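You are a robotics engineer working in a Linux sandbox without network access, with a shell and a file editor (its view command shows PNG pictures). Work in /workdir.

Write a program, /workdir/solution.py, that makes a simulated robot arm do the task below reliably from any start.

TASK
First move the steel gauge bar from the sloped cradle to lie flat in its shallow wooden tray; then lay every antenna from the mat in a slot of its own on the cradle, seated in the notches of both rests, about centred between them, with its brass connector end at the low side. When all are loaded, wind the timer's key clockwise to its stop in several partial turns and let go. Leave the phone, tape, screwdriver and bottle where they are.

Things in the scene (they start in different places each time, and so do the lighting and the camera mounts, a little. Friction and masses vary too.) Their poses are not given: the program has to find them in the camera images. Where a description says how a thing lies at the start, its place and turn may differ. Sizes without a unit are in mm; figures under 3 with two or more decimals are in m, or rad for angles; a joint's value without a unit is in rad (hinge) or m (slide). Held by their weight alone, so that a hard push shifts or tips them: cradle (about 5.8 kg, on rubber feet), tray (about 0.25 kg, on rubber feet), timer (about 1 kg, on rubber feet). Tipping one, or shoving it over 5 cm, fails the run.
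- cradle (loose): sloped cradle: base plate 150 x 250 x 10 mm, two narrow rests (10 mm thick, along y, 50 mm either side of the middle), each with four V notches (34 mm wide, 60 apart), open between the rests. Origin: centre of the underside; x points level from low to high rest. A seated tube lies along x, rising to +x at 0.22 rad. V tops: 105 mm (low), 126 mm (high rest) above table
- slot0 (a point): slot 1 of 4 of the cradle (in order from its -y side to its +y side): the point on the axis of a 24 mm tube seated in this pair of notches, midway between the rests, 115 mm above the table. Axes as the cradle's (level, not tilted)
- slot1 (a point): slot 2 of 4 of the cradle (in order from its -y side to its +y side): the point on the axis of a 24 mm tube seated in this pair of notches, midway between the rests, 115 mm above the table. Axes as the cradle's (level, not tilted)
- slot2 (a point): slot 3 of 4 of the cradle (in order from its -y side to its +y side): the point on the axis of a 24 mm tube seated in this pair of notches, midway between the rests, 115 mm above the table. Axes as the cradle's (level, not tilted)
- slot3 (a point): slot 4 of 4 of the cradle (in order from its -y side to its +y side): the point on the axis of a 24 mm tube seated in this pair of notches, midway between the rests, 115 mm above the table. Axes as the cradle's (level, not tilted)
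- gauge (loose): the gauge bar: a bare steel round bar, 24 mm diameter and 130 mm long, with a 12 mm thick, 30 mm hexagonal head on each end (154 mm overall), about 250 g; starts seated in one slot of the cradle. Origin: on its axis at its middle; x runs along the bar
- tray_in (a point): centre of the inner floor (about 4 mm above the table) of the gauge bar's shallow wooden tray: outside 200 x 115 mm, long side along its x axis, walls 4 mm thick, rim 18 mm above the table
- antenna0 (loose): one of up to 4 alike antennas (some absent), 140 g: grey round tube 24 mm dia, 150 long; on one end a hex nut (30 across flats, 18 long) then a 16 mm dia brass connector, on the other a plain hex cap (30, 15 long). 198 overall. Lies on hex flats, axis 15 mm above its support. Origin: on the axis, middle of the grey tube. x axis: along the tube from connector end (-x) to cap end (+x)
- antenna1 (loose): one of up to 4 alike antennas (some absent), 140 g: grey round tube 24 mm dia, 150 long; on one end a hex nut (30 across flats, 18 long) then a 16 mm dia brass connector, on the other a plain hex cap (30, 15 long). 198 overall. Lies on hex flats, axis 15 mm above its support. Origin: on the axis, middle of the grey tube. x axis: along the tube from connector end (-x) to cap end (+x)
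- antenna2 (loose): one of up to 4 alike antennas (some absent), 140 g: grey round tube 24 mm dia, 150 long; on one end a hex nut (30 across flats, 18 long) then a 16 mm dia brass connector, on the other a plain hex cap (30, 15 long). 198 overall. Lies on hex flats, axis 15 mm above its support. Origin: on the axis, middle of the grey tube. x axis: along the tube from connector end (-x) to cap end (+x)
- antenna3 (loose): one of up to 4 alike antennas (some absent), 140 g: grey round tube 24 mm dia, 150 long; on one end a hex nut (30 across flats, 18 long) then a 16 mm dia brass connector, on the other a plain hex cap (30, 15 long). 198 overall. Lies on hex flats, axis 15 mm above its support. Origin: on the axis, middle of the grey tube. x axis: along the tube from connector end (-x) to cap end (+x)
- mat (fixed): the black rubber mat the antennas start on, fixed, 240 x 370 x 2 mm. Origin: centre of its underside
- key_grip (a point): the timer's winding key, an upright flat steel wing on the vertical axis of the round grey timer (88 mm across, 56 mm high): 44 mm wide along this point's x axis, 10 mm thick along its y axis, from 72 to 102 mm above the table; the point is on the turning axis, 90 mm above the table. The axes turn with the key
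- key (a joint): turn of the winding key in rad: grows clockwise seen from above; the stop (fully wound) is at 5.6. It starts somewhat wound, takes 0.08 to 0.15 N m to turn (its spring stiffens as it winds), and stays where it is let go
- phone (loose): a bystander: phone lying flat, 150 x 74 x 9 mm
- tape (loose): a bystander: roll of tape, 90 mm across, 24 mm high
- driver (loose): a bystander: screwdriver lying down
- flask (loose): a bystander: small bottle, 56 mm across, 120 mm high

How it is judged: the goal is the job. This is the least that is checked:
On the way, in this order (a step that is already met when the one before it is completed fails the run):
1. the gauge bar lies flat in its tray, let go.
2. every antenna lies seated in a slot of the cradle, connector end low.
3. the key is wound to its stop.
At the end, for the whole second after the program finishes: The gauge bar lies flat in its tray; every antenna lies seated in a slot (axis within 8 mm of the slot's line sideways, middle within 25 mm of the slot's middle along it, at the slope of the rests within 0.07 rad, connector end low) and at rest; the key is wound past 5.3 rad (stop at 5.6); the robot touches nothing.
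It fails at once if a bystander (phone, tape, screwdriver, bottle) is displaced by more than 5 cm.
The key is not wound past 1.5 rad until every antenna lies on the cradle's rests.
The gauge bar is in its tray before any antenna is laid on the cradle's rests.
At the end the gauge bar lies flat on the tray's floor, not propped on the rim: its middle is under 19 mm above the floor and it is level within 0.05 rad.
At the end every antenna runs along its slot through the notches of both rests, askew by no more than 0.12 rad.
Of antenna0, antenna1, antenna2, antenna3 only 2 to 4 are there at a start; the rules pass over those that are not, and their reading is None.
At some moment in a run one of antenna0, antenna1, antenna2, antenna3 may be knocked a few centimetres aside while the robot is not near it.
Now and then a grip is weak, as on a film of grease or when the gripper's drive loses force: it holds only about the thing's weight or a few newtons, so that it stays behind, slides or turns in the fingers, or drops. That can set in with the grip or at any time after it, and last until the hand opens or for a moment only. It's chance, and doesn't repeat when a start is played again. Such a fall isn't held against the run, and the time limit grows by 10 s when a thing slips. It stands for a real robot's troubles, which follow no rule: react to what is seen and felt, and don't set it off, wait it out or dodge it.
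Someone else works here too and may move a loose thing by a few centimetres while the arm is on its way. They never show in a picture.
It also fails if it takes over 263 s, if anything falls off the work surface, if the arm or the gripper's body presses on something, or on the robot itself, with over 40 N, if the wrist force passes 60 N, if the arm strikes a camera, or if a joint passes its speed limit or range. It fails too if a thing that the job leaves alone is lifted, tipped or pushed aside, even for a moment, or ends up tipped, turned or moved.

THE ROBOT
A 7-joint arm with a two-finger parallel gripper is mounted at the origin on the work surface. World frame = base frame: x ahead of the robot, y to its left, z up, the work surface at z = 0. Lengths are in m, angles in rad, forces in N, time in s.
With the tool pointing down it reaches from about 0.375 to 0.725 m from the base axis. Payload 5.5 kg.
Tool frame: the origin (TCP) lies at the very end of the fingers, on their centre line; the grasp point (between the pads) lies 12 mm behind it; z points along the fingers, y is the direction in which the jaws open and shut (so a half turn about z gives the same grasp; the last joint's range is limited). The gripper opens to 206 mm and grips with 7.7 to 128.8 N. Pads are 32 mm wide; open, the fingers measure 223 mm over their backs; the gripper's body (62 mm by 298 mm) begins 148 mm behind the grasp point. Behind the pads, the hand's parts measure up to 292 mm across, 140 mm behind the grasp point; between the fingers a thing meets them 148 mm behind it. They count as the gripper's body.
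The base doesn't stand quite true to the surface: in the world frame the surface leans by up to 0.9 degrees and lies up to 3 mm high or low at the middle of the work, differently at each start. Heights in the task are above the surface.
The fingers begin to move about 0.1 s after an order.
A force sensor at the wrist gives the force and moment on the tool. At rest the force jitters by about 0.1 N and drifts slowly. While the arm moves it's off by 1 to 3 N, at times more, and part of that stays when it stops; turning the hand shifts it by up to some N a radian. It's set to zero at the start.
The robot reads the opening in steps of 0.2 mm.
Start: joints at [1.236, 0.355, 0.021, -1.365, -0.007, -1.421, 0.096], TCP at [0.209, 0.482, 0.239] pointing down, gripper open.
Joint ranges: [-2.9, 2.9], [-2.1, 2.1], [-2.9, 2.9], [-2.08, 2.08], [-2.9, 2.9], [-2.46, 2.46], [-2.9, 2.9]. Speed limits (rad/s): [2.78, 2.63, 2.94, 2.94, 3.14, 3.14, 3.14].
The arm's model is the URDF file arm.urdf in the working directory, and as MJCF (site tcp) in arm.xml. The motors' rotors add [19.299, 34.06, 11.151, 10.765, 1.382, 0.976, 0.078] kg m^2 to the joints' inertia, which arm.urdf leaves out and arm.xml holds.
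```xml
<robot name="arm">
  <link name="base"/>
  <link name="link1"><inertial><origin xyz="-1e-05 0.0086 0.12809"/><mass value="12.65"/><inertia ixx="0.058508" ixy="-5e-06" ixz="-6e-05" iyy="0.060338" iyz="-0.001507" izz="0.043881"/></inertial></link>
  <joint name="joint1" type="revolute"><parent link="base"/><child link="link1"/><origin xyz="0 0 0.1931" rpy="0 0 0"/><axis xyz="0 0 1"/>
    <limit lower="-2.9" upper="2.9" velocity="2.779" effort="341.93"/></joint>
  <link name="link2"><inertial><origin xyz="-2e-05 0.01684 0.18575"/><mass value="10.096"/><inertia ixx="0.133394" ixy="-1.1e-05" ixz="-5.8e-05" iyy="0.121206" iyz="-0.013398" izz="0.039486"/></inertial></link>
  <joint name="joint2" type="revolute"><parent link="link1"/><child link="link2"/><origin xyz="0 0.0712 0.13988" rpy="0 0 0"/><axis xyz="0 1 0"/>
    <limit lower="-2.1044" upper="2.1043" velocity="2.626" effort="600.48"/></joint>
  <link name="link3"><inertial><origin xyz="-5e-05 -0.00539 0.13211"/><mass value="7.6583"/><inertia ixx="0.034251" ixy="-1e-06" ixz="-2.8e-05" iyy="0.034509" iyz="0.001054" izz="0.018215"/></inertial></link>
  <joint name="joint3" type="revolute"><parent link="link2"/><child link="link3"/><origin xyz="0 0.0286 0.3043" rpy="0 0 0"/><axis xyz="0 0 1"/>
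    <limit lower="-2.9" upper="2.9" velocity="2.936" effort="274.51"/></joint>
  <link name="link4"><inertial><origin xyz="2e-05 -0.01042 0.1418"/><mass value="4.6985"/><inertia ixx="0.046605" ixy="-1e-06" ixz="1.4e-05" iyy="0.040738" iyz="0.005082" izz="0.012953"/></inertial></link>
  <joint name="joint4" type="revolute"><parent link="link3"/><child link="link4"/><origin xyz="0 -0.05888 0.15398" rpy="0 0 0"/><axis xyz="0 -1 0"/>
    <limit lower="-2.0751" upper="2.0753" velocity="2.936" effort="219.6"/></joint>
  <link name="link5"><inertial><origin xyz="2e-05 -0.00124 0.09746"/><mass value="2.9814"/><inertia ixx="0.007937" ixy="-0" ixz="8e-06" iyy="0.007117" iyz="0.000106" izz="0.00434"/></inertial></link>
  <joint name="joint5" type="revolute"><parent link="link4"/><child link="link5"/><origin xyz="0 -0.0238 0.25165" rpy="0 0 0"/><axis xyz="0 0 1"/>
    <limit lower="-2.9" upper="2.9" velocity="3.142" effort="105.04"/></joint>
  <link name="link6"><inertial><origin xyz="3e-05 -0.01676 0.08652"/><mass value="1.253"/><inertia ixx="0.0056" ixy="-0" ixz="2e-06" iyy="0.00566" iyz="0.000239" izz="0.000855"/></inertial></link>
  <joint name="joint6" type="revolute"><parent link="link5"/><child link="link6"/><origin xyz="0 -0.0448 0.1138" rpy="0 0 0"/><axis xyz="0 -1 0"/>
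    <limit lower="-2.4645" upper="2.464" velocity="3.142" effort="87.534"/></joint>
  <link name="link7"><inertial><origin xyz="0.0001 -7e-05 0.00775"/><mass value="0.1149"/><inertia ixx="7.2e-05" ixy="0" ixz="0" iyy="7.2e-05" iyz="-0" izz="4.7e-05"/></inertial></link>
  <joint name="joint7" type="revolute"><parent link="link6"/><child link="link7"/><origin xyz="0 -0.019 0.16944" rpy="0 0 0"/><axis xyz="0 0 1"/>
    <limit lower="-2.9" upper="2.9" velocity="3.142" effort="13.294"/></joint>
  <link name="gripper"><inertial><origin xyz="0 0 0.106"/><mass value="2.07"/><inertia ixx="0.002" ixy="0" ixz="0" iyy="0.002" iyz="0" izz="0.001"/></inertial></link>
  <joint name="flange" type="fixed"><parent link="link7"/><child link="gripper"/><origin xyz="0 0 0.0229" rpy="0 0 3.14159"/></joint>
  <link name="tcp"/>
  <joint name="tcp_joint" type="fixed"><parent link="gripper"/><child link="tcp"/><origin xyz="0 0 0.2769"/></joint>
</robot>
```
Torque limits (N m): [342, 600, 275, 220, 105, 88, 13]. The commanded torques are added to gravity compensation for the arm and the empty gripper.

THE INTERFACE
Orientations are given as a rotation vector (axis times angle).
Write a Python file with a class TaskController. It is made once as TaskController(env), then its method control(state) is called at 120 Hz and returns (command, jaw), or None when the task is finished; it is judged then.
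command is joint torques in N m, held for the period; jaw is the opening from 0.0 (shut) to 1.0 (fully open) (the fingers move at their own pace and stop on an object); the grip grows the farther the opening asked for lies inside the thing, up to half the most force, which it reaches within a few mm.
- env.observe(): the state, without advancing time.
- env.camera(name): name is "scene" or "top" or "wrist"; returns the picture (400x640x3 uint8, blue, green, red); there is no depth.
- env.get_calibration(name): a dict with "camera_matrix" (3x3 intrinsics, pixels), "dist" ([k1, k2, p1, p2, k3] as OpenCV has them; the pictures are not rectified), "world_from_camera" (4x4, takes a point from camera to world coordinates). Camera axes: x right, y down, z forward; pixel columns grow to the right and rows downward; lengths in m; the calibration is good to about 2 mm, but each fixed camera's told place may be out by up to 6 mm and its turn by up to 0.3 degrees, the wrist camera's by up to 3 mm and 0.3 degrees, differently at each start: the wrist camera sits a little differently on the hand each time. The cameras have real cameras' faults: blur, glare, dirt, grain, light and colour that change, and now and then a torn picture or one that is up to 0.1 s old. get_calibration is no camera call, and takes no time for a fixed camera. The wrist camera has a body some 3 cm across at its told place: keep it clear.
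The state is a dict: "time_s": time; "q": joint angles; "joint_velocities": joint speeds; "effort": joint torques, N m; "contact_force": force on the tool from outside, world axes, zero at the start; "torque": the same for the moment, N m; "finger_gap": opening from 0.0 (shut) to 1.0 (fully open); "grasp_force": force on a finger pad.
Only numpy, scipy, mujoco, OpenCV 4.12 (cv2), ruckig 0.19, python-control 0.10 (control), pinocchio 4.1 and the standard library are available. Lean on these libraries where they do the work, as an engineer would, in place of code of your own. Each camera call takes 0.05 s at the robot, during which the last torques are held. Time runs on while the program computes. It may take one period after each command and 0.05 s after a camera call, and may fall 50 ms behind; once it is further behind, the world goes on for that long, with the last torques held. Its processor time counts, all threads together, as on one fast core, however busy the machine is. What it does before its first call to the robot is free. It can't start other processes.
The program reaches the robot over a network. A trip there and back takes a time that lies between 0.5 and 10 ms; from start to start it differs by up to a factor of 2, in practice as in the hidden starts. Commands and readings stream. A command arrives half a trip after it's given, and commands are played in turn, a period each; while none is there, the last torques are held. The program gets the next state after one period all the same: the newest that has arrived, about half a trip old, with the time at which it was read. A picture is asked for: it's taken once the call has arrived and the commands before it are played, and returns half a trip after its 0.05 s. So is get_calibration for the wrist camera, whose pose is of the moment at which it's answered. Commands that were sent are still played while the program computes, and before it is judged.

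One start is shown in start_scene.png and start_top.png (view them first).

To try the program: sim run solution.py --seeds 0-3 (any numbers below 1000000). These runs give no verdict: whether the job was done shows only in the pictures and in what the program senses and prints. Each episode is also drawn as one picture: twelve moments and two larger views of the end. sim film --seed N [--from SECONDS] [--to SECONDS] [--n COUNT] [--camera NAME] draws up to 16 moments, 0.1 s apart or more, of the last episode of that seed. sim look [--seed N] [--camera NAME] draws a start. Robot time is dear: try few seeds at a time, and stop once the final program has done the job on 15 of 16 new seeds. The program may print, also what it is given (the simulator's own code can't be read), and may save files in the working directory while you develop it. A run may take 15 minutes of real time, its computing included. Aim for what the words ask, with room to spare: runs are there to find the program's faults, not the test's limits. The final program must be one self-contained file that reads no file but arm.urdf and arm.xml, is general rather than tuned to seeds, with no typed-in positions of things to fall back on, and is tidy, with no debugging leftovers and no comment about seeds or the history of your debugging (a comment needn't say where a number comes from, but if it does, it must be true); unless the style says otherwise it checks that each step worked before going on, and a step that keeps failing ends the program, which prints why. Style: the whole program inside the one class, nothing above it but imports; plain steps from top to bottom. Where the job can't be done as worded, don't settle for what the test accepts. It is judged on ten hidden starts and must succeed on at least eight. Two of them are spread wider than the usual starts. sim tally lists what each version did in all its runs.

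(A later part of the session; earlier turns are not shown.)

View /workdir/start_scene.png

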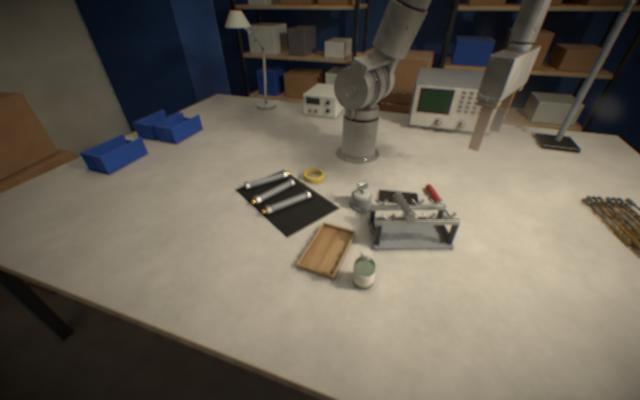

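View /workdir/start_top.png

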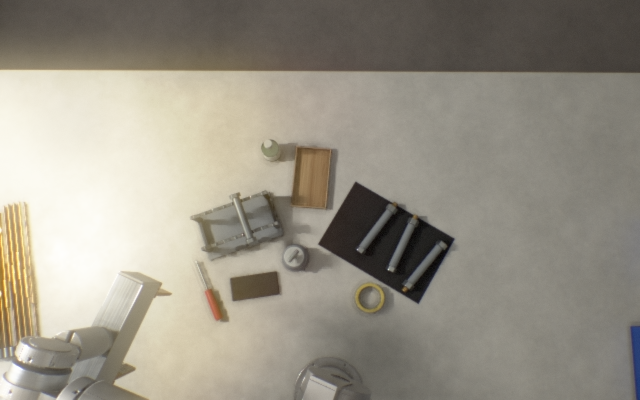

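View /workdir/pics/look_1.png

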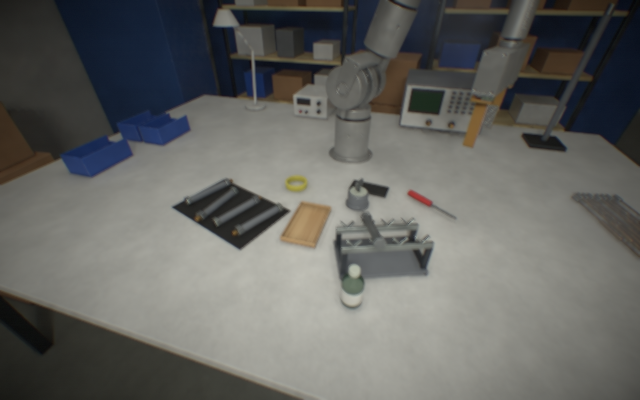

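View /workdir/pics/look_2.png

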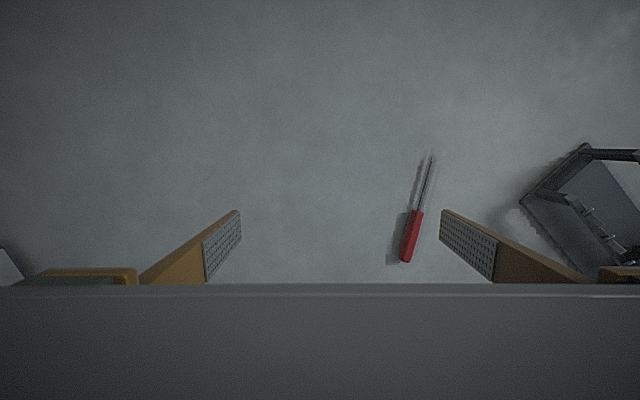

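```bash
cd /workdir; for s in 2 3 4 5 6 7 8 9 10 11 12 13; do sim look --seed $s --camera top; done; python -c "
import cv2,numpy as np
ims=[cv2.imread(f'pics/look_{i}.png')[60:380,120:540] for i in range(3,15)]
cv2.imwrite('m.png',np.vstack([np.hstack(ims[i:i+4]) for i in (0,4,8)]))"
```

View /workdir/m.png

```text
picture: /workdir/pics/look_3.png
picture: /workdir/pics/look_4.png
picture: /workdir/pics/look_5.png
picture: /workdir/pics/look_6.png
picture: /workdir/pics/look_7.png
picture: /workdir/pics/look_8.png
picture: /workdir/pics/look_9.png
picture: /workdir/pics/look_10.png
picture: /workdir/pics/look_11.png
picture: /workdir/pics/look_12.png
picture: /workdir/pics/look_13.png
picture: /workdir/pics/look_14.png
```

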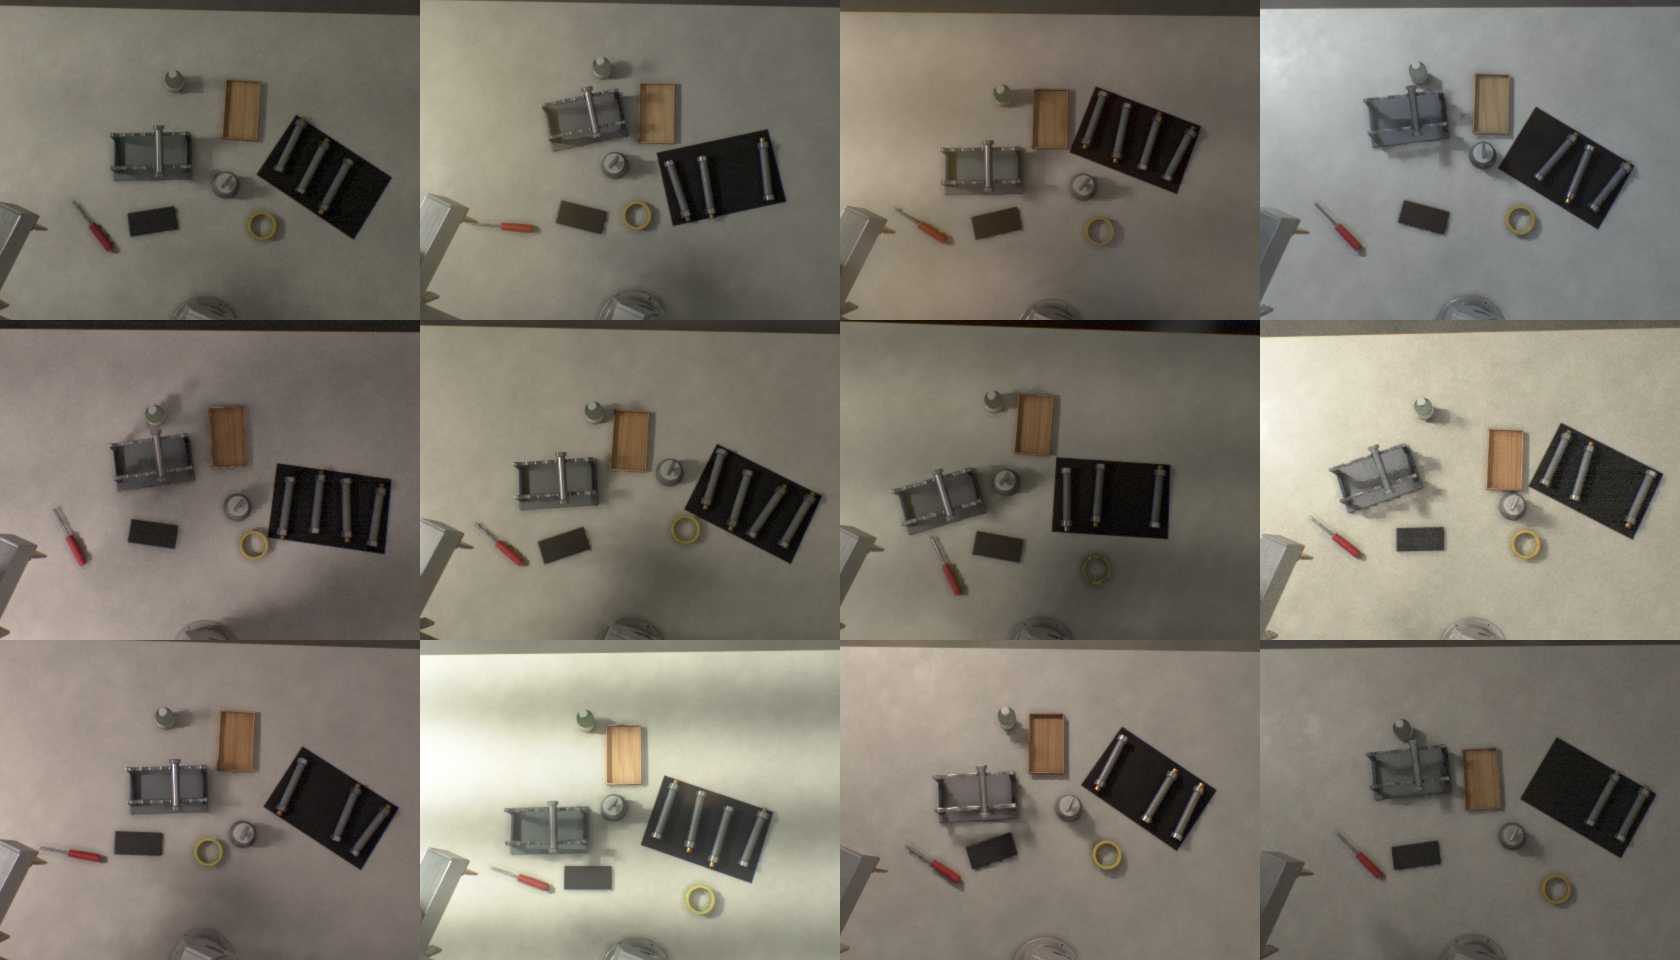

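```bash
mkdir -p /workdir/dev /workdir/data; cd /workdir; cat > dev/probe.py <<'E'
import numpy as np, mujoco, cv2, pickle, time, os
from scipy.spatial.transform import Rotation as Rot
class TaskController:
    DT=1/120
    def __init__(s,env):
        s.env=env
        s.m=mujoco.MjModel.from_xml_path('arm.xml'); s.d=mujoco.MjData(s.m); s.m.opt.gravity[:]=0
        s.st=env.observe(); s.q=np.array(s.st['q']); s.qd=np.zeros(7); s.qdd=np.zeros(7); s.I=np.zeros(7); s.jaw=1.0
        s.log=[]; s.pics=[]; s.g=s.run()
    def fk(s,q):
        s.d.qpos[:]=q; mujoco.mj_kinematics(s.m,s.d); mujoco.mj_comPos(s.m,s.d)
        T=np.eye(4); T[:3,:3]=s.d.site_xmat[0].reshape(3,3); T[:3,3]=s.d.site_xpos[0]; return T
    def ik(s,p,R,q):
        q=q.copy(); J=np.zeros((6,7)); ix=[0,1,3,4,5,6]
        for _ in range(10):
            T=s.fk(q); e=np.r_[p-T[:3,3],cv2.Rodrigues(R@T[:3,:3].T)[0].ravel()]
            if abs(e).max()<1e-7: break
            mujoco.mj_jacSite(s.m,s.d,J[:3],J[3:],0); q[ix]+=np.linalg.solve(J[:,ix],e)
        return q
    def rot(s,yaw,tilt): return Rot.from_euler('ZYX',[yaw,-tilt,np.pi]).as_matrix()
    def control(s,st):
        s.st=st
        try: next(s.g)
        except StopIteration:
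            pickle.dump((s.log,s.pics),open(f'data/probe_{int(time.time()*1000)}.pkl','wb')); return None
        q=np.array(st['q']); v=np.array(st['joint_velocities']); w=22.
        e=s.q-q; s.I+=e*s.DT*w**3*0.15
        s.d.qpos[:]=q; s.d.qvel[:]=s.qd; mujoco.mj_forward(s.m,s.d); M=np.zeros((7,7)); mujoco.mj_fullM(s.m,M,s.d.qM) if hasattr(s.d,'qM') else mujoco.mj_fullM(s.m,s.d,M)
        tau=M@(s.qdd+w*w*e+1.6*w*(s.qd-v)+s.I)+s.d.qfrc_bias
        s.log.append(np.r_[st['time_s'],s.q,q,v,tau,st['contact_force'],st['torque'],st['finger_gap'],st['grasp_force'],s.qd])
        return tau,s.jaw
    def move(s,goal,T):
        a=s.pose.copy(); n=int(T/s.DT); goal=np.array(goal,float)
        for i in range(1,n+1):
            u=i/n; s.pose=a+(goal-a)*u**3*(10-15*u+6*u*u)
            q=s.ik(s.pose[:3],s.rot(*s.pose[3:]),s.q); qd=(q-s.q)/s.DT; s.qdd=(qd-s.qd)/s.DT if i>2 else 0*qd; s.q,s.qd=q,qd if i>1 else 0*qd
            yield
        s.qd=np.zeros(7); s.qdd=np.zeros(7)
    def wait(s,t):
        for _ in range(int(t/s.DT)): yield
    def snap(s,n):
        im=s.env.camera(n); c=s.env.get_calibration(n); s.pics.append((n,im,c,s.fk(s.st['q']),s.st['time_s'],s.st['finger_gap'])); yield from s.wait(.1)
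    def run(s):
        T=s.fk(s.q); print(T); s.pose=np.r_[T[:3,3],np.arctan2(T[1,0],T[0,0]),0]; print(s.pose, s.st)
        for n in('top','top','top','scene','scene','wrist'):
            yield from s.snap(n)
        for p in s.pics[2:]: print(p[0],p[2])
        print(np.linalg.inv(s.pics[-1][3])@s.pics[-1][2]['world_from_camera'])
        y0=s.pose[3]-1.236+.096
        s.jaw=.3
        for g,t in [((.45,.2,.26,y0,0),2),((.55,.2,.22,y0,0),1),((.55,.2,.22,y0+1.57,0),1.5),((.5,0,.22,y0,0),1.5),((.6,-.05,.2,y0,0),1),((.5,-.3,.22,y0-.4,0),1.5),((.5,-.3,.10,y0-.4,0),1)]:
            yield from s.move(g,t); yield from s.wait(.3); yield from s.snap('wrist'); yield from s.snap('top'); print(np.round(s.q,2))
E
python -c "import mujoco;print(mujoco.__version__); print(mujoco.mj_fullM.__doc__)"; time sim run dev/probe.py --seeds 1
```

```text
3.10.0
mj_fullM(m: mujoco._structs.MjModel, d: mujoco._structs.MjData, dst: typing.Annotated[numpy.typing.NDArray[numpy.float64], "[m, n]", "flags.writeable", "flags.c_contiguous"]) -> None

Convert sparse inertia matrix into full (i.e. dense) matrix.

seed 1: stopped at 0.06 s: the program stopped with an error, or used up its computing time (0.06 s)
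  peaks (forces smoothed over 0.04 s; joint_speed as a share of its limit): {'wrist_N': 0.02, 'joint_speed': 0.0}
  printed:
    Traceback (most recent call last):
      File "/workdir/dev/probe.py", line 28, in control
        s.d.qpos[:]=q; s.d.qvel[:]=s.qd; mujoco.mj_forward(s.m,s.d); M=np.zeros((7,7)); mujoco.mj_fullM(s.m,M,s.d.qM) if hasattr(s.d,'qM') else mujoco.mj_fullM(s.m,s.d,M)
                                                                                        ~~~~~~~~~~~~~~~^^^^^^^^^^^^^^
    TypeError: mj_fullM(): incompatible function arguments. The following argument types are supported:
        1. (m: mujoco._structs.MjModel, d: mujoco._structs.MjData, dst: typing.Annotated[numpy.typing.NDArray[numpy.float64], "[m, n]", "flags.writeable", "flags.c_contiguous"]) -> None
    
    Invoked with: <mujoco._structs.MjModel object at 0x7fa3d2fd98b0>, array([[0., 0., 0., 0., 0., 0., 0.],
           [0., 0., 0., 0., 0., 0., 0.],
           [0., 0., 0., 0., 0., 0., 0.],
           [0., 0., 0., 0., 0., 0., 0.],
           [0., 0., 0., 0., 0., 0., 0.],
           [0., 0., 0., 0., 0., 0., 0.],
           [0., 0., 0., 0., 0., 0., 0.]]), array([ 2.19795059e+01,  3.95746689e+01, -5.33019590e-01,  1.24798040e+01,
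            4.48440050e-01,  1.57108408e+00,  1.20502131e+01,  3.78428677e-02,
           -1.21360793e+00,  3.14556789e-02,  1.59839930e+00, -8.98013137e-02,
            3.40907788e-01,  1.07275163e-01,  3.83079078e-01,  1.18096302e+00,
           -7.07973713e-03,  2.45166601e-01,  1.04296966e-01,  7.48053695e-02,
            3.73145317e-02,  7.86470017e-02, -1.22453938e-06,  1.57952207e-04,
            5.94823599e-06, -9.77839713e-04, -1.27383882e-06, -1.04096991e-03])
    [[ 3.98360236e-01  9.17228939e-01 -4.43393754e-04  2.08944143e-01]
     [ 9.17228542e-01 -3.98360477e-01 -8.56124569e-04  4.81213355e-01]
     [-9.61892778e-04 -6.56474211e-05 -9.99999535e-01  2.38087023e-01]
     [ 0.00000000e+00  0.00000000e+00  0.00000000e+00  1.00000000e+00]]
    [0.20894414 0.48121336 0.23808702 1.16106771 0.        ] {'time_s': 0.0, 'q': array([ 1.23551421,  0.35518549,  0.02126879, -1.3659505 , -0.00732148,
           -1.4214858 ,  0.09548688]), 'joint_velocities': array([-8.93363127e-04, -4.76883539e-05,  1.11947790e-03,  8.64082603e-04,
            6.21125314e-04,  8.12816227e-04,  4.55817762e-04]), 'effort': array([-8.44686581e-01, -6.36054588e+01, -3.91903616e+00,  2.88756277e+01,
           -2.22102944e+00,  4.11240437e-02,  4.15376455e-03]), 'contact_force': array([0., 0., 0.]), 'torque': array([ 0.00242121, -0.00553962,  0.00163895]), 'grasp_force': 0.0, 'finger_gap': 1.0001556420233464}
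1 run

real	0m1.445s
user	0m0.026s
sys	0m0.005s
```

```bash
cd /workdir; sed -i 's/mujoco.mj_fullM(s.m,M,s.d.qM) if hasattr(s.d,.qM.) else //' dev/probe.py;  time sim run dev/probe.py --seeds 1; ls data pics
```

```text
seed 1: ran (16.3 s)
  peaks (forces smoothed over 0.04 s; joint_speed as a share of its limit): {'wrist_N': 1.95, 'joint_speed': 0.63}
  printed:
    [[ 3.98360236e-01  9.17228939e-01 -4.43393754e-04  2.08944143e-01]
     [ 9.17228542e-01 -3.98360477e-01 -8.56124569e-04  4.81213355e-01]
     [-9.61892778e-04 -6.56474211e-05 -9.99999535e-01  2.38087023e-01]
     [ 0.00000000e+00  0.00000000e+00  0.00000000e+00  1.00000000e+00]]
    [0.20894414 0.48121336 0.23808702 1.16106771 0.        ] {'time_s': 0.0, 'q': array([ 1.23551421,  0.35518549,  0.02126879, -1.3659505 , -0.00732148,
           -1.4214858 ,  0.09548688]), 'joint_velocities': array([-8.93363127e-04, -4.76883539e-05,  1.11947790e-03,  8.64082603e-04,
            6.21125314e-04,  8.12816227e-04,  4.55817762e-04]), 'effort': array([-8.44686581e-01, -6.36054588e+01, -3.91903616e+00,  2.88756277e+01,
           -2.22102944e+00,  4.11240437e-02,  4.15376455e-03]), 'contact_force': array([0., 0., 0.]), 'torque': array([ 0.00242121, -0.00553962,  0.00163895]), 'grasp_force': 0.0, 'finger_gap': 1.0001556420233464}
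    top {'camera_matrix': array([[504.22222222,   0.        , 333.5       ],
           [  0.        , 504.22222222, 211.38888889],
           [  0.        ,   0.        ,   1.        ]]), 'dist': array([-0.0024,  0.    ,  0.    ,  0.    ,  0.    ]), 'world_from_camera': array([[-1.99605304e-02, -9.87138178e-01,  1.58618396e-01,
             3.02171559e-01],
           [-9.99792038e-01,  2.03705818e-02,  9.59533623e-04,
            -5.14846996e-03],
           [-4.17834129e-03, -1.58566257e-01, -9.87339498e-01,
             1.61057832e+00],
           [ 0.00000000e+00,  0.00000000e+00,  0.00000000e+00,
             1.00000000e+00]])}
    scene {'camera_matrix': array([[280.59259259,   0.        , 319.5       ],
           [  0.        , 280.59259259, 199.5       ],
           [  0.        ,   0.        ,   1.        ]]), 'dist': array([ 0.003 , -0.0001,  0.    ,  0.    ,  0.    ]), 'world_from_camera': array([[-0.29202035,  0.55042314, -0.78214991,  1.2637443 ],
           [ 0.95635285,  0.17715265, -0.23239226,  0.21971238],
           [ 0.01064585, -0.81587456, -0.57813092,  0.61598755],
           [ 0.        ,  0.        ,  0.        ,  1.        ]])}
    scene {'camera_matrix': array([[280.59259259,   0.        , 319.5       ],
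           [  0.        , 280.59259259, 199.5       ],
           [  0.        ,   0.        ,   1.        ]]), 'dist': array([ 0.003 , -0.0001,  0.    ,  0.    ,  0.    ]), 'world_from_camera': array([[-0.29202035,  0.55042314, -0.78214991,  1.2637443 ],
           [ 0.95635285,  0.17715265, -0.23239226,  0.21971238],
           [ 0.01064585, -0.81587456, -0.57813092,  0.61598755],
           [ 0.        ,  0.        ,  0.        ,  1.        ]])}
    wrist {'camera_matrix': array([[255.88888889,   0.        , 319.5       ],
           [  0.        , 269.55555556, 199.5       ],
           [  0.        ,   0.        ,   1.        ]]), 'dist': array([0.0112, 0.0008, 0.    , 0.    , 0.    ]), 'world_from_camera': array([[ 0.91722779, -0.38885652, -0.08650892,  0.21898674],
           [-0.39836134, -0.89598726, -0.19625255,  0.56336561],
           [-0.00119681,  0.2144701 , -0.97672982,  0.4939927 ],
           [ 0.        ,  0.        ,  0.        ,  1.        ]])}
    [[-1.02175473e-05 -9.76946262e-01 -2.13485367e-01  7.91269433e-02]
     [ 9.99999353e-01  2.32838742e-04 -1.11337129e-03 -2.35304942e-02]
     [ 1.13741159e-03 -2.13485240e-01  9.76945627e-01 -2.55992034e-01]
     [ 0.00000000e+00  0.00000000e+00  0.00000000e+00  1.00000000e+00]]
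    [ 0.5   0.28  0.02 -1.42 -0.01 -1.45  0.5 ]
    [ 0.42  0.5   0.02 -1.2  -0.01 -1.45  0.42]
    [ 0.42  0.5   0.02 -1.2  -0.01 -1.45 -1.15]
    [ 0.08  0.31  0.02 -1.48 -0.01 -1.35  0.08]
    [-0.02  0.54  0.02 -1.18 -0.01 -1.42 -0.02]
    [-0.47  0.49  0.02 -1.21 -0.01 -1.44 -0.07]
    [-0.47  0.57  0.02 -1.43 -0.01 -1.15 -0.07]
seed 1 drawn, picture: /workdir/pics/film_2_1.png
1 run
data:
probe_1799221597610.pkl

pics:
film_2_1.png
look_1.png
look_10.png
look_11.png
look_12.png
look_13.png
look_14.png
look_2.png
look_3.png
look_4.png
look_5.png
look_6.png
look_7.png
look_8.png
look_9.png

real	0m20.443s
user	0m0.021s
sys	0m0.008s
```

```bash
cd /workdir; python -c "
import pickle,glob,cv2,numpy as np
np.set_printoptions(precision=4,suppress=True,linewidth=160)
log,pics=pickle.load(open(sorted(glob.glob('data/probe*'))[-1],'rb'))
L=np.array(log); e=L[:,1:8]-L[:,8:15]
print(abs(e).max(0)); 
for r in L[::30]: print(round(r[0],2),(r[1:8]-r[8:15])*1000,r[22:29].round(1),r[29:32].round(1),r[35].round(3))
w=[p[1] for p in pics if p[0]=='wrist'][1:]
for p in pics:
  if p[0]=='wrist': print((np.linalg.inv(p[3])@p[2]['world_from_camera'])[:3].ravel())
w.append(pics[-1][1]);w.append(pics[7][1])
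cv2.imwrite('m.png',np.vstack([np.hstack(w[i:i+3]) for i in (0,3,6)]))
cv2.imwrite('m2.png',np.vstack([cv2.resize(w[i],None,fx=2.5,fy=2.5,interpolation=cv2.INTER_CUBIC)[:750] for i in (1,2)]))
"; python -c "import matplotlib"
```

View /workdir/m.png

View /workdir/m2.png

```text
[0.0018 0.0036 0.0001 0.0038 0.0044 0.016  0.0212]
0.0 [0. 0. 0. 0. 0. 0. 0.] [ 0.6  0.1 -0.5 -0.4 -0.  -0.  -0. ] [0. 0. 0.] 1.0
0.44 [ 0.0467 -0.008   0.0224 -0.008   0.0537  0.029  -0.0025] [ 0.1  0.9  0.  -0.3  0.   0.   0. ] [-0.1 -0.2 -0.1] 1.0
0.82 [ 0.0026  0.0221 -0.0103  0.0533  0.005   0.0156  0.0019] [-0.1  0.1  0.2  0.  -0.   0.  -0. ] [-0.  -0.1 -0. ] 1.0
1.15 [-1.6161 -1.5468 -0.0094 -1.6165 -0.1156  1.8736  2.4485] [-36.8 -48.1  -2.8 -15.1  -0.7   1.5   0.3] [-0.9  0.7 -0.6] 0.98
1.4 [-1.0494 -0.6744 -0.0352 -0.7389  0.3141  6.2255  9.625 ] [-41.5 -49.4  -3.4 -15.8  -0.4   5.2   0.6] [-0.5  0.9 -0.3] 0.691
1.65 [-0.6314 -0.1929 -0.0117 -0.1608  1.1693  2.4484  3.4835] [-45.2 -33.6  -3.  -10.3   0.9   4.7   0.6] [-1.4  2.  -0.5] 0.38
1.9 [-0.2513  0.0604  0.0349  0.2015  2.0196  0.2619  1.1694] [-34.4 -17.9  -1.4  -3.3   2.6   3.9   0.6] [-0.5  0.7  1. ] 0.301
2.15 [ 0.0411  0.3197  0.0467  2.736   2.3505 -9.2537  0.219 ] [-17.3  -2.   -0.3  22.6   4.3  -4.4   0.6] [-0.3  0.9 -1.4] 0.3
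2.4 [ 0.3782  2.3455  0.0206  1.8887  2.0422 -8.0578 -0.3432] [-2.2 36.7  1.1 10.5  5.8 -5.   0.5] [-0.3 -1.6  1.2] 0.3
2.65 [ 0.3216  0.6621  0.0164  0.4606  0.3865 -2.4731 -0.6114] [ 1.6 22.3  1.5  5.7  5.4 -4.9  0.5] [-0.4 -0.5  0.6] 0.3
2.9 [ 0.1103  0.2228  0.0643  0.1333 -0.0026 -0.6608 -0.6026] [-9.3 26.6  1.7  7.6  5.2 -4.9  0.5] [-1.1 -0.2 -0.1] 0.3
3.15 [ 0.0367  0.0843  0.0239  0.1657  0.0147 -0.2132 -0.446 ] [-18.5  32.1   0.8  10.6   5.   -4.8   0.5] [-1.3  0.   0.1] 0.3
3.48 [-0.0045  0.0122  0.0401 -0.007  -0.0045 -0.0717 -0.4991] [-18.5  32.5   1.1  10.    5.1  -4.9   0.5] [-1.1 -0.  -0.1] 0.3
3.79 [-0.1926  0.4676  0.0157  0.3625 -0.0703  1.0036 -3.4346] [-30.1  82.    0.5  21.6   4.6  -2.9   0.2] [-2.1  0.3  0.5] 0.3
4.04 [  0.0946   0.0886   0.0264   0.0541  -1.4399   8.5824 -19.5247] [-22.7  62.6   1.4  19.8   2.9   3.6  -0.6] [-2.1  0.6  0.3] 0.3
4.29 [ 0.2106 -0.3734 -0.0319 -0.4561 -3.396   7.2541 -6.8649] [-10.6   2.    0.5   2.2   0.1   4.4  -0.5] [ 0.   0.1 -0.2] 0.3
4.54 [ 0.1362 -0.1897 -0.0511 -0.2834 -4.3208  2.2783 -1.7018] [-11.7   0.4  -0.1  -0.4  -2.9   4.8  -0.5] [-0.2 -0.  -0.2] 0.3
4.79 [ 0.091   0.0628 -0.0161  0.0306 -4.3402  0.7173 -0.4467] [-18.8  34.4  -0.9  10.5  -5.7   4.8  -0.5] [-1.4  0.1  0.2] 0.3
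5.12 [ 0.031   0.0364 -0.0244  0.0104 -1.5267  0.1342  0.1578] [-18.1  35.2  -0.9  10.2  -5.2   4.9  -0.5] [-1.2 -0.1  0.2] 0.3
5.43 [ 0.0419  0.0203 -0.0157  0.0383 -0.5215  0.1    -2.1291] [-17.   34.6  -0.6  10.3  -4.8   5.   -0.8] [-1.1 -0.3 -0.2] 0.3
5.68 [ 0.036  -0.1052 -0.0153 -0.0497  0.0288  0.1397 -4.2899] [-17.3  30.7  -0.5  10.   -5.1   5.   -1.1] [-1.   0.  -0.5] 0.3
5.93 [ 0.0386 -0.1392 -0.0671 -0.0593 -0.0204  0.0366 -3.8726] [-16.4  29.1  -1.2   9.7  -5.1   5.   -1. ] [-0.5 -0.2 -0.3] 0.3
6.18 [ 0.08   -0.1244  0.006   0.0109  0.0205  0.109  -0.5489] [-15.7  26.9  -0.3   9.8  -5.    5.1  -0.7] [-0.   0.2  0.3] 0.3
6.43 [ 0.0384 -0.1492 -0.0142 -0.0944 -0.0223  0.1287  3.2769] [-15.9  23.7  -0.7   8.9  -5.1   5.1  -0.4] [0.7 0.9 0.3] 0.3
6.68 [ 0.0861 -0.1957  0.0349 -0.0659  0.0221  0.0902  4.2586] [-14.8  22.3  -0.6   9.4  -5.    5.1  -0.4] [ 0.1  0.3 -0.1] 0.3
6.93 [ 0.0334 -0.1844 -0.0157 -0.071  -0.013   0.0558  3.5046] [-13.9  19.9  -0.5   8.7  -5.    5.1  -0.4] [ 0.2  0.6 -0.1] 0.3
7.26 [ 0.0892 -0.1533 -0.0327 -0.0951  0.0289  0.1175  3.5014] [-13.2  18.8  -0.8   8.1  -4.9   5.2  -0.3] [0.2 0.5 0.1] 0.3
7.58 [-0.6301 -2.2553 -0.0219 -3.0058  0.0341  0.7317 15.6964] [-32.5 -68.2  -3.2 -25.   -5.3   4.9   1. ] [ 0.8  1.5 -0.1] 0.3
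7.82 [-0.4477 -1.3814  0.0031 -1.6769  0.6006  0.3374 14.2636] [-39.4 -53.9  -3.9 -19.2  -4.7   5.1   1. ] [-0.2  2.6  1.3] 0.3
8.07 [-0.2534 -0.3548 -0.025  -0.3828  1.7127  0.1875  6.3167] [-31.4 -33.4  -2.   -9.8  -2.7   5.    0.9] [-1.3  1.   0.5] 0.3
8.32 [ 0.0484  0.0093  0.0157  0.0611  2.8083 -0.079   1.1936] [-14.  -20.5  -0.5  -4.   -0.3   4.9   0.7] [-1.7 -0.1 -0.2] 0.3
8.57 [ 0.1801  0.1253  0.0181  0.0905  3.4475 -0.1616 -2.3552] [ -0.  -17.9   1.3  -5.1   2.3   4.9   0.4] [-0.8 -0.8 -0.4] 0.3
8.82 [ 0.0442  0.0529  0.0359  0.1029  3.6341 -0.1534 -3.2316] [ -7.8 -27.2   1.7  -7.7   4.5   4.9   0.4] [-1.4 -0.9  0.1] 0.3
9.07 [-0.0939 -0.044   0.0278  0.0575  2.6465 -0.1976 -2.6309] [-19.2 -32.6   0.4  -9.4   4.8   4.8   0.4] [-1.4 -0.1  0. ] 0.3
9.4 [-0.0595 -0.0055  0.0338  0.0524  0.6601 -0.0927 -2.6048] [-20.2 -32.2   0.6  -9.2   5.1   4.7   0.4] [-1.2 -0.  -0. ] 0.3
9.72 [-0.127   3.3999  0.0004  3.7646  0.5058 -1.1474 -6.1969] [-33.   98.7   1.4  31.7   5.1   4.3  -0.1] [-2.9  0.4  0.6] 0.3
9.97 [  0.1652   1.534    0.0352   1.9349  -0.8477 -13.4565 -15.5055] [-22.6  64.    0.6  22.7   3.9  -6.7  -0.6] [-1.5  0.4 -0.7] 0.3
10.22 [ 0.2757  0.0741 -0.011   0.1776 -2.8491 -6.3593 -5.0119] [-8.8  2.3  0.1 -1.1  1.5 -5.2 -0.5] [-0.1 -1.1  0.5] 0.3
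10.47 [ 0.1831 -0.0915 -0.0305 -0.1398 -3.7795 -1.5768 -1.0329] [-10.9  -2.6  -0.9  -4.3  -1.1  -4.8  -0.5] [-0.3 -0.5 -0.3] 0.3
10.72 [ 0.0609  0.063   0.0018  0.047  -3.8343 -0.3792 -0.1918] [-19.2  31.4  -1.1   9.4  -3.7  -4.8  -0.5] [-1.3  0.1  0.1] 0.3
11.04 [ 0.0312 -0.0381 -0.0605 -0.0173 -3.7639 -0.1788 -0.0519] [-19.5  31.4  -2.2   9.9  -5.6  -4.9  -0.5] [-1.4  0.2 -0.1] 0.3
11.36 [-0.3535 -1.907  -0.062  -2.5498 -0.9569  0.5387 -0.2722] [-40.  -61.2  -4.8 -22.   -5.   -4.8  -0.5] [-0.1  1.4  0.8] 0.3
11.61 [-0.3207 -1.7637 -0.0016 -1.8878 -0.6007  7.2015  0.3244] [-47.2 -41.8  -4.1 -11.4  -5.3   1.6  -0.5] [-1.6  1.3 -0.2] 0.3
11.86 [-0.1305 -0.4545 -0.0145 -0.5853  0.0241  9.3508  0.047 ] [-34.2 -21.5  -3.1  -3.8  -4.8   4.6  -0.5] [-2.   1.   0.9] 0.3
12.11 [ 0.183   0.0069  0.0031  2.6355  0.2449 -1.5808 -0.0789] [ -9.7 -15.2  -1.5  20.5  -4.3  -0.1  -0.5] [-1.7 -0.1 -1.7] 0.3
12.36 [  0.403    2.3916   0.0262   1.773    0.1118 -10.4687   0.0576] [ 5.9 31.   0.5  6.9 -3.8 -5.  -0.5] [-1.8 -1.2  0. ] 0.3
12.61 [ 0.1327  0.7627  0.0153  0.5489  0.0188 -3.4982  0.1579] [-6.3 25.8 -0.7  6.7 -4.1 -4.7 -0.5] [-1.9 -0.2  0.1] 0.3
12.86 [-0.0144  0.2876  0.0549  0.1785 -0.0258 -0.9703  0.1843] [-18.9  32.5  -1.3   9.7  -4.3  -4.8  -0.5] [-1.7  0.4  0.1] 0.3
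13.18 [-0.013   0.1678 -0.0212  0.1067 -0.0528 -0.4126  0.2015] [-19.2  35.2  -1.8   9.8  -4.4  -5.   -0.5] [-1.5  0.4  0.1] 0.3
13.5 [-0.0792 -0.0384  0.0242 -3.7238  0.0056  9.022   0.1785] [-19.8  44.1   0.3 -33.1  -4.1   8.2  -0.5] [-1.4  0.1  1.9] 0.3
13.75 [ 0.0699  0.0336  0.0196 -1.4829 -0.5397 10.226   0.7986] [-18.1  51.1  -0.3 -15.   -4.9   6.6  -0.4] [-0.8 -0.3  1.3] 0.3
14.0 [ 0.0705 -0.1029  0.0062 -0.2803 -0.854   2.9762  1.8559] [-17.3  22.5  -1.2   0.7  -5.    4.6  -0.4] [-1.6 -0.2 -1. ] 0.3
14.25 [-0.0285 -0.0658 -0.0099 -0.0749 -0.0936 -0.0734  2.4298] [-18.5  17.1  -1.4  -2.5  -5.1   3.8  -0.3] [-1.6  0.1 -0.4] 0.3
14.5 [-0.0481  0.0851 -0.0041 -0.0839 -0.0533 -0.2094  2.4838] [-18.5  33.9  -1.3  -8.9  -5.1   4.9  -0.2] [-1.8  0.5 -0.2] 0.3
14.82 [-0.0039  0.1195 -0.0263  0.0464 -0.0443 -0.1434  2.4826] [-17.9  36.5  -1.4  -9.6  -5.1   4.9  -0.1] [-1.7  0.   0.2] 0.3
[-0.     -0.9769 -0.2135  0.0791  1.      0.0002 -0.0011 -0.0235  0.0011 -0.2135  0.9769 -0.256 ]
[ 0.0001 -0.9769 -0.2135  0.0791  1.      0.0003 -0.0012 -0.0236  0.0012 -0.2135  0.9769 -0.256 ]
[ 0.0003 -0.977  -0.2132  0.0792  1.      0.0003 -0.0004 -0.0234  0.0004 -0.2132  0.977  -0.256 ]
[ 0.     -0.9769 -0.2136  0.0791  1.      0.0002 -0.0011 -0.0235  0.0011 -0.2136  0.9769 -0.256 ]
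[-0.0001 -0.9769 -0.2135  0.0791  1.      0.0003 -0.0014 -0.0236  0.0015 -0.2135  0.9769 -0.256 ]
[ 0.0001 -0.9769 -0.2136  0.0791  1.      0.0003 -0.0011 -0.0236  0.0011 -0.2136  0.9769 -0.256 ]
[-0.     -0.9769 -0.2137  0.0791  1.      0.0002 -0.0011 -0.0235  0.0011 -0.2137  0.9769 -0.256 ]
[ 0.0001 -0.9769 -0.2135  0.0791  1.      0.0003 -0.0011 -0.0236  0.0012 -0.2135  0.9769 -0.256 ]
```

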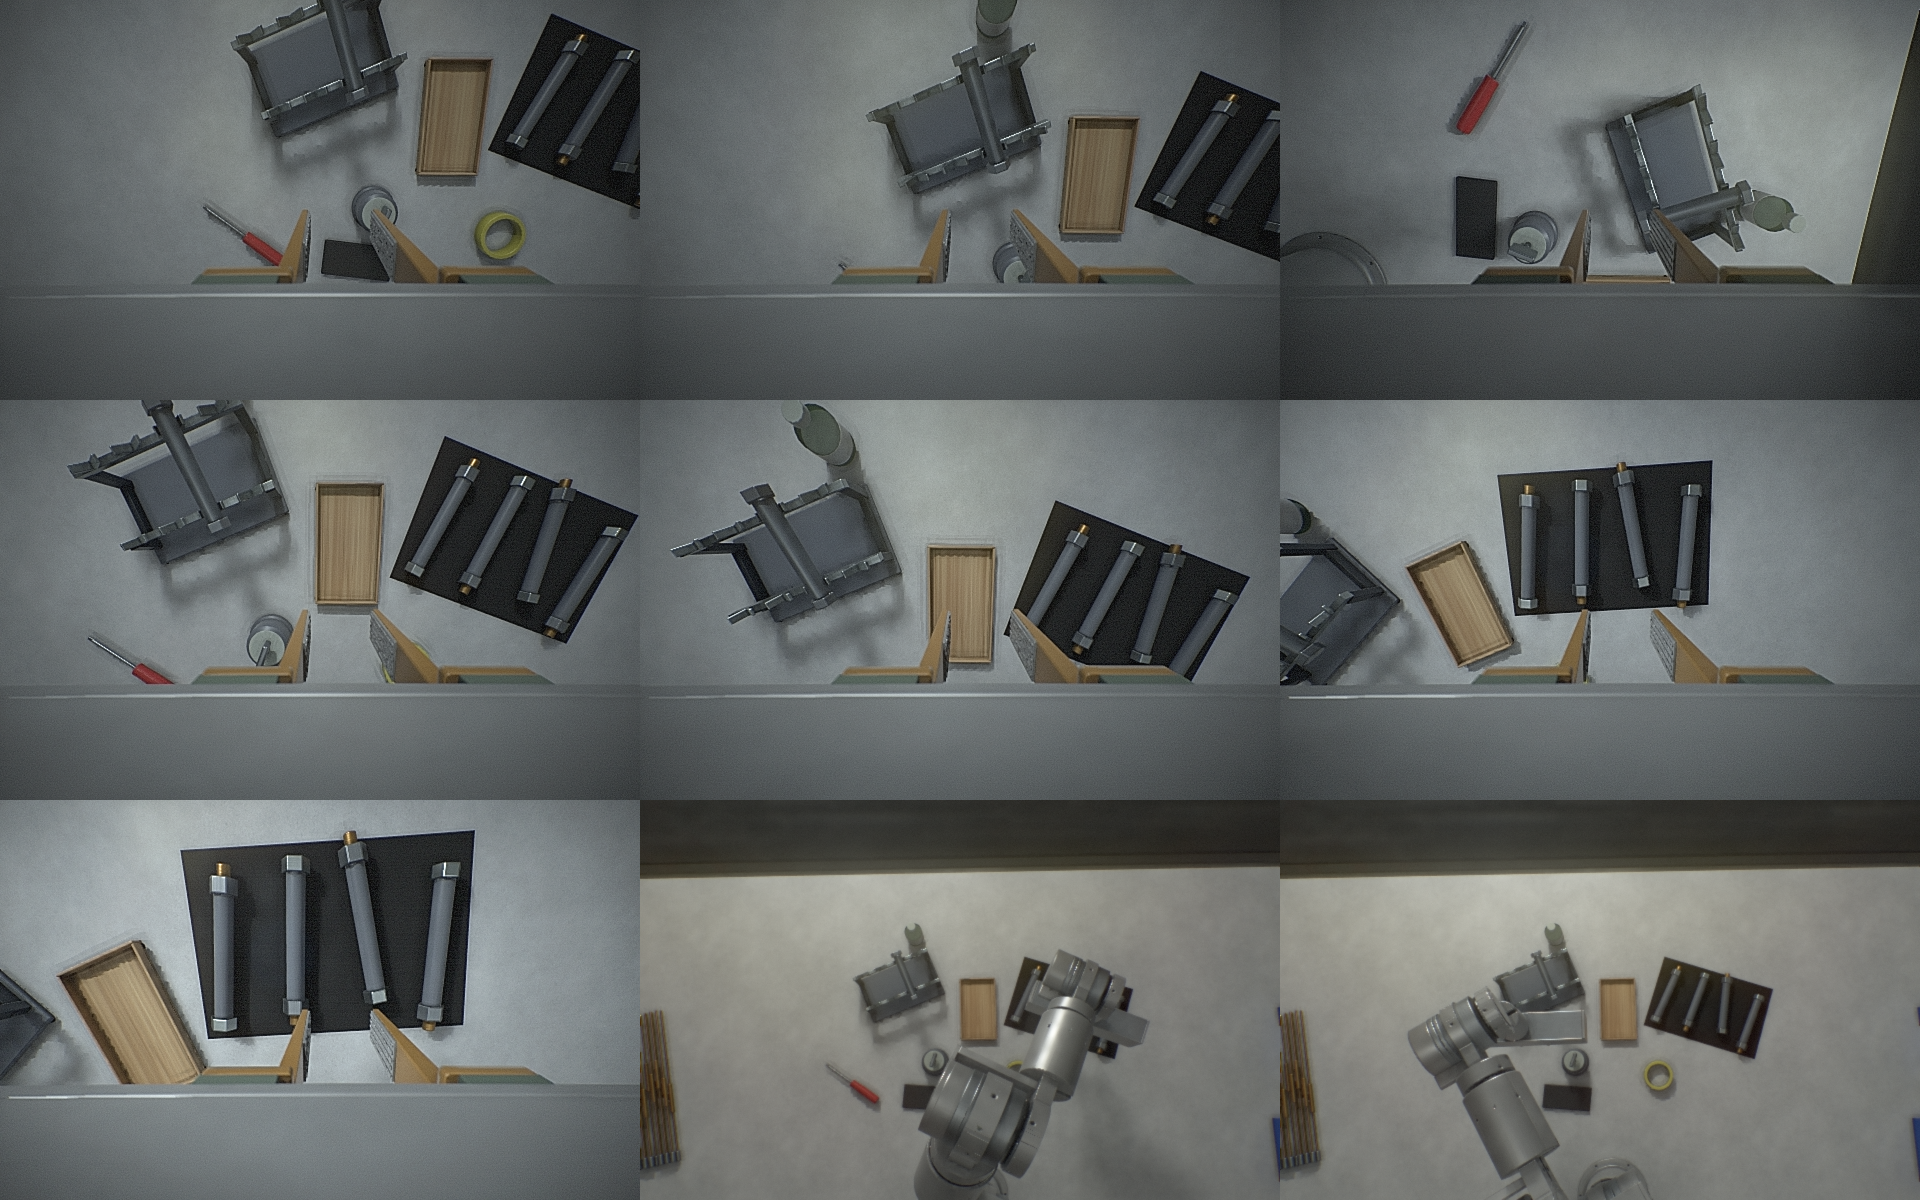

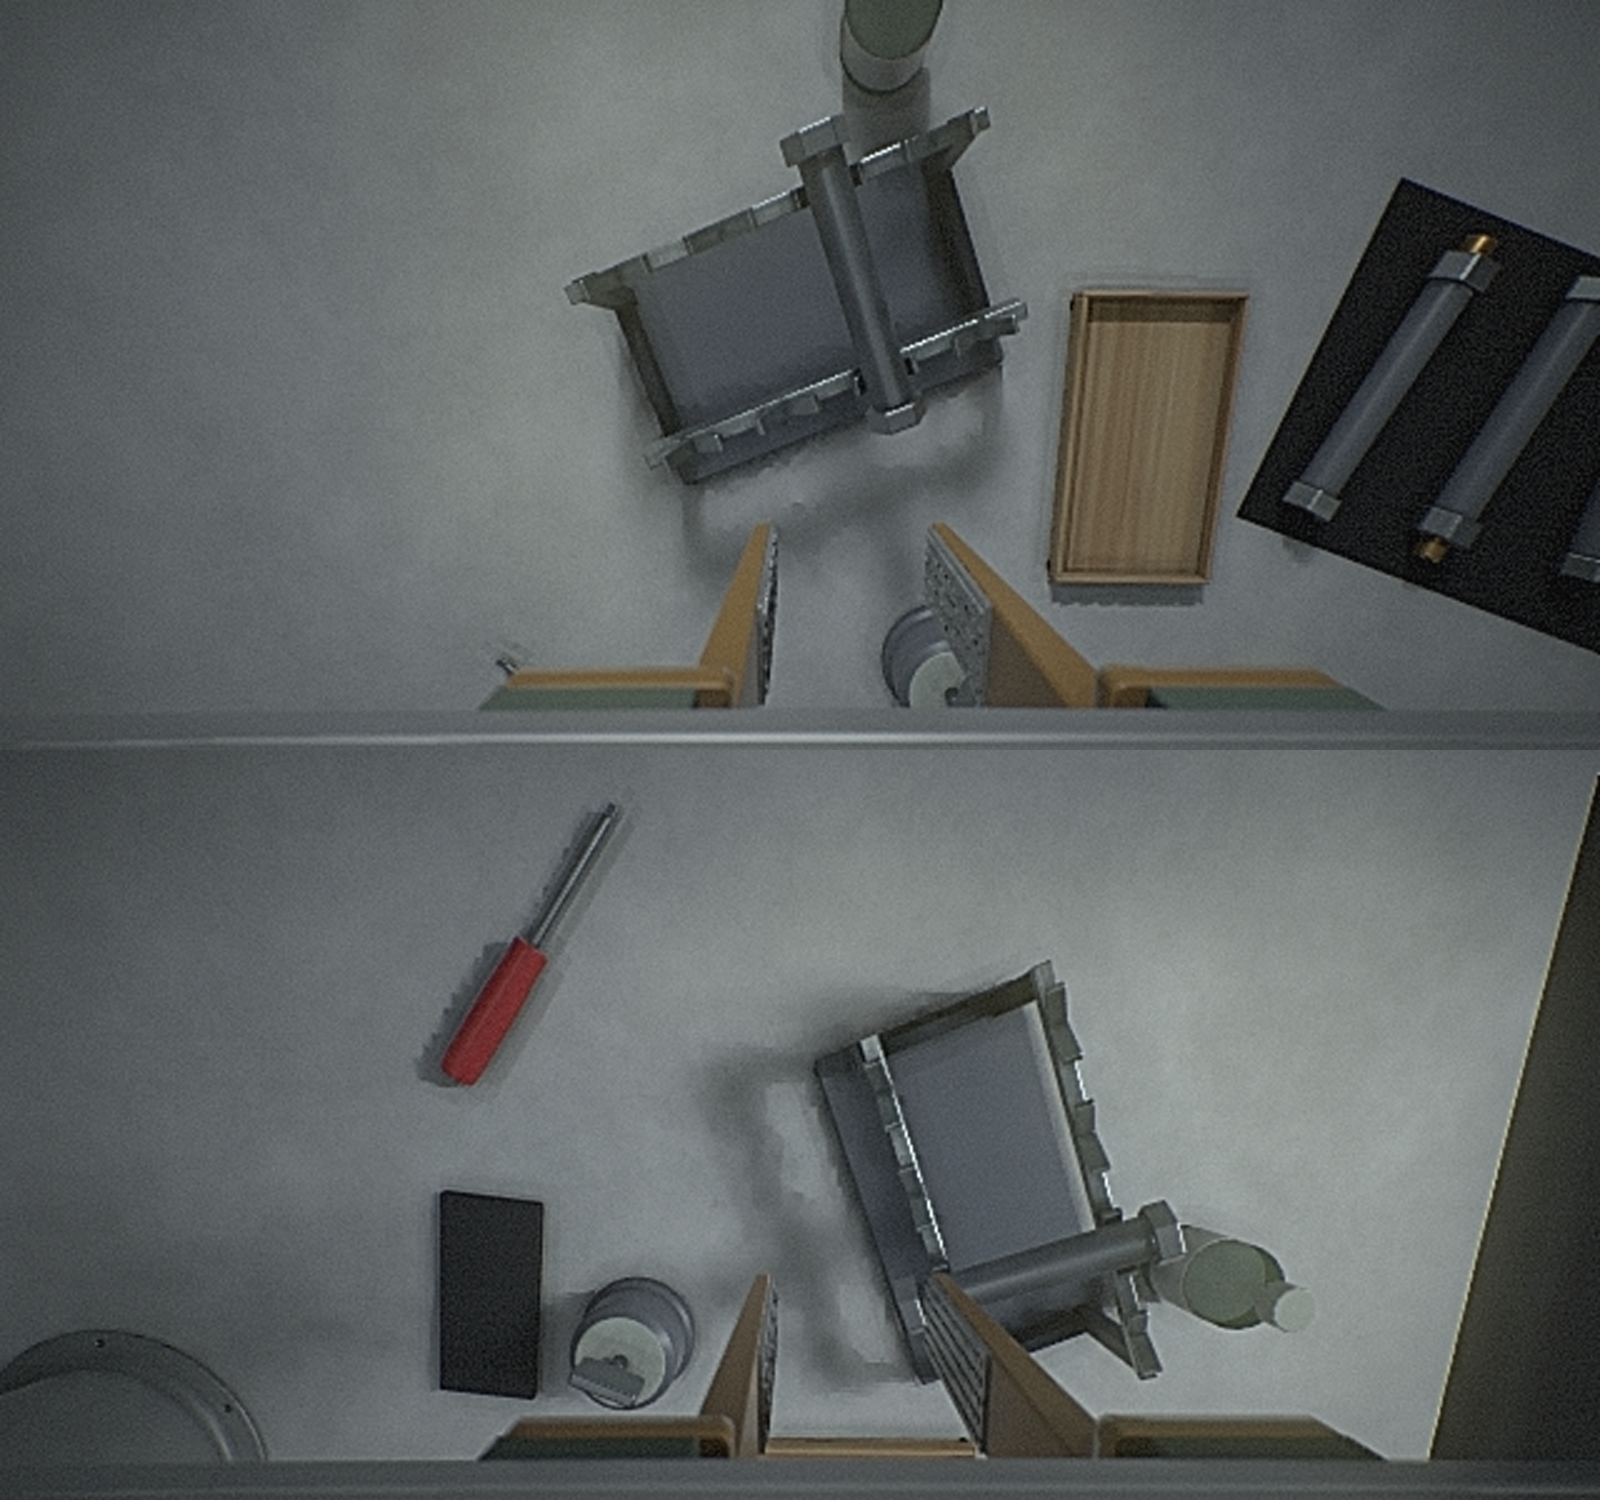

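```bash
cd /workdir; python - <<'E'
import pickle,glob,cv2,numpy as np
log,pics=pickle.load(open(sorted(glob.glob('data/probe*'))[-1],'rb'))
c=pics[0][2];K=c['camera_matrix'];T=c['world_from_camera']
for u,v,z in[(260,187,.06),(294,260,.06),(339,209,0),(273,137,.1)]:
    r=T[:3,:3]@np.linalg.solve(K,[u,v,1]);print(T[:3,3]+r*(z-T[2,3])/r[2])
L=np.array(log)
import mujoco
m=mujoco.MjModel.from_xml_path('arm.xml');d=mujoco.MjData(m);m.opt.gravity[:]=0
qd=L[:,37:44];qdd=np.gradient(qd,axis=0)*120;R=[]
for r,a in zip(L,qdd):
    d.qpos[:]=r[8:15];d.qvel[:]=r[37:44];d.qacc[:]=a;mujoco.mj_inverse(m,d);R.append(r[22:29]-d.qfrc_inverse)
R=np.array(R)
for j in range(7):
    v=L[:,15+j];k=(abs(v)>.02)&(abs(qdd).max(1)<6)
    if k.sum()>10: print(j,np.linalg.lstsq(np.c_[np.sign(v),v,v*0+1,qdd[:,j]][k],R[k,j],rcond=None)[0])
print(L[:100,15:22].std(0),L[:100,8:15].std(0))
E
python - <<'E'
s=open('/workdir/dev/probe.py').read()
i=s.index("        y0=")
s=s[:i].replace("for p in s.pics[2:]: print(p[0],p[2])","").replace("print(T); ","").replace("; print(s.pose, s.st)","")+'''        s.jaw=1
        for g,t in [((.52,.25,.2,.35,0),2),((.57,.22,.19,.35,0),1),((.58,.12,.19,1.92,0),1.5),((.62,.30,.19,-1.22,0),3),((.45,.20,.17,.35,.5),2.5),((.45,.20,.17,.35,.0),1),((.36,.12,.14,.0,0),1.5),((.40,.10,.13,-1.57,0),1.5),((.40,.16,.13,-1.57,.5),1.5)]:
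            yield from s.move(g,t); yield from s.wait(.3)
            for _ in range(3): yield from s.snap('wrist')
            print(np.round(s.q,2))
'''
open('/workdir/dev/probe2.py','w').write(s)
E
```

```text
[0.63360928 0.2256231  0.06      ]
[0.40274952 0.12054022 0.06      ]
[ 0.56837882 -0.02154198  0.        ]
[0.78296263 0.17973132 0.1       ]
0 [ 9.35038864  9.26913743 -9.35038864  0.15004727]
1 [34.85836537  5.22879651  0.37095767  1.79560823]
3 [11.23719689 -0.86477531  0.08417023  0.67520353]
5 [ 5.04323361  1.82049194 -0.00563197  0.354926  ]
6 [0.52368881 0.20662828 0.00107656 0.00874742]
[0.02232979 0.01436064 0.00055144 0.01856392 0.00048754 0.00058778
 0.00054645] [1.11609452e-03 8.43530472e-04 2.41781854e-05 1.25849225e-03
 2.72303970e-05 2.38531270e-05 2.41706795e-05]
```

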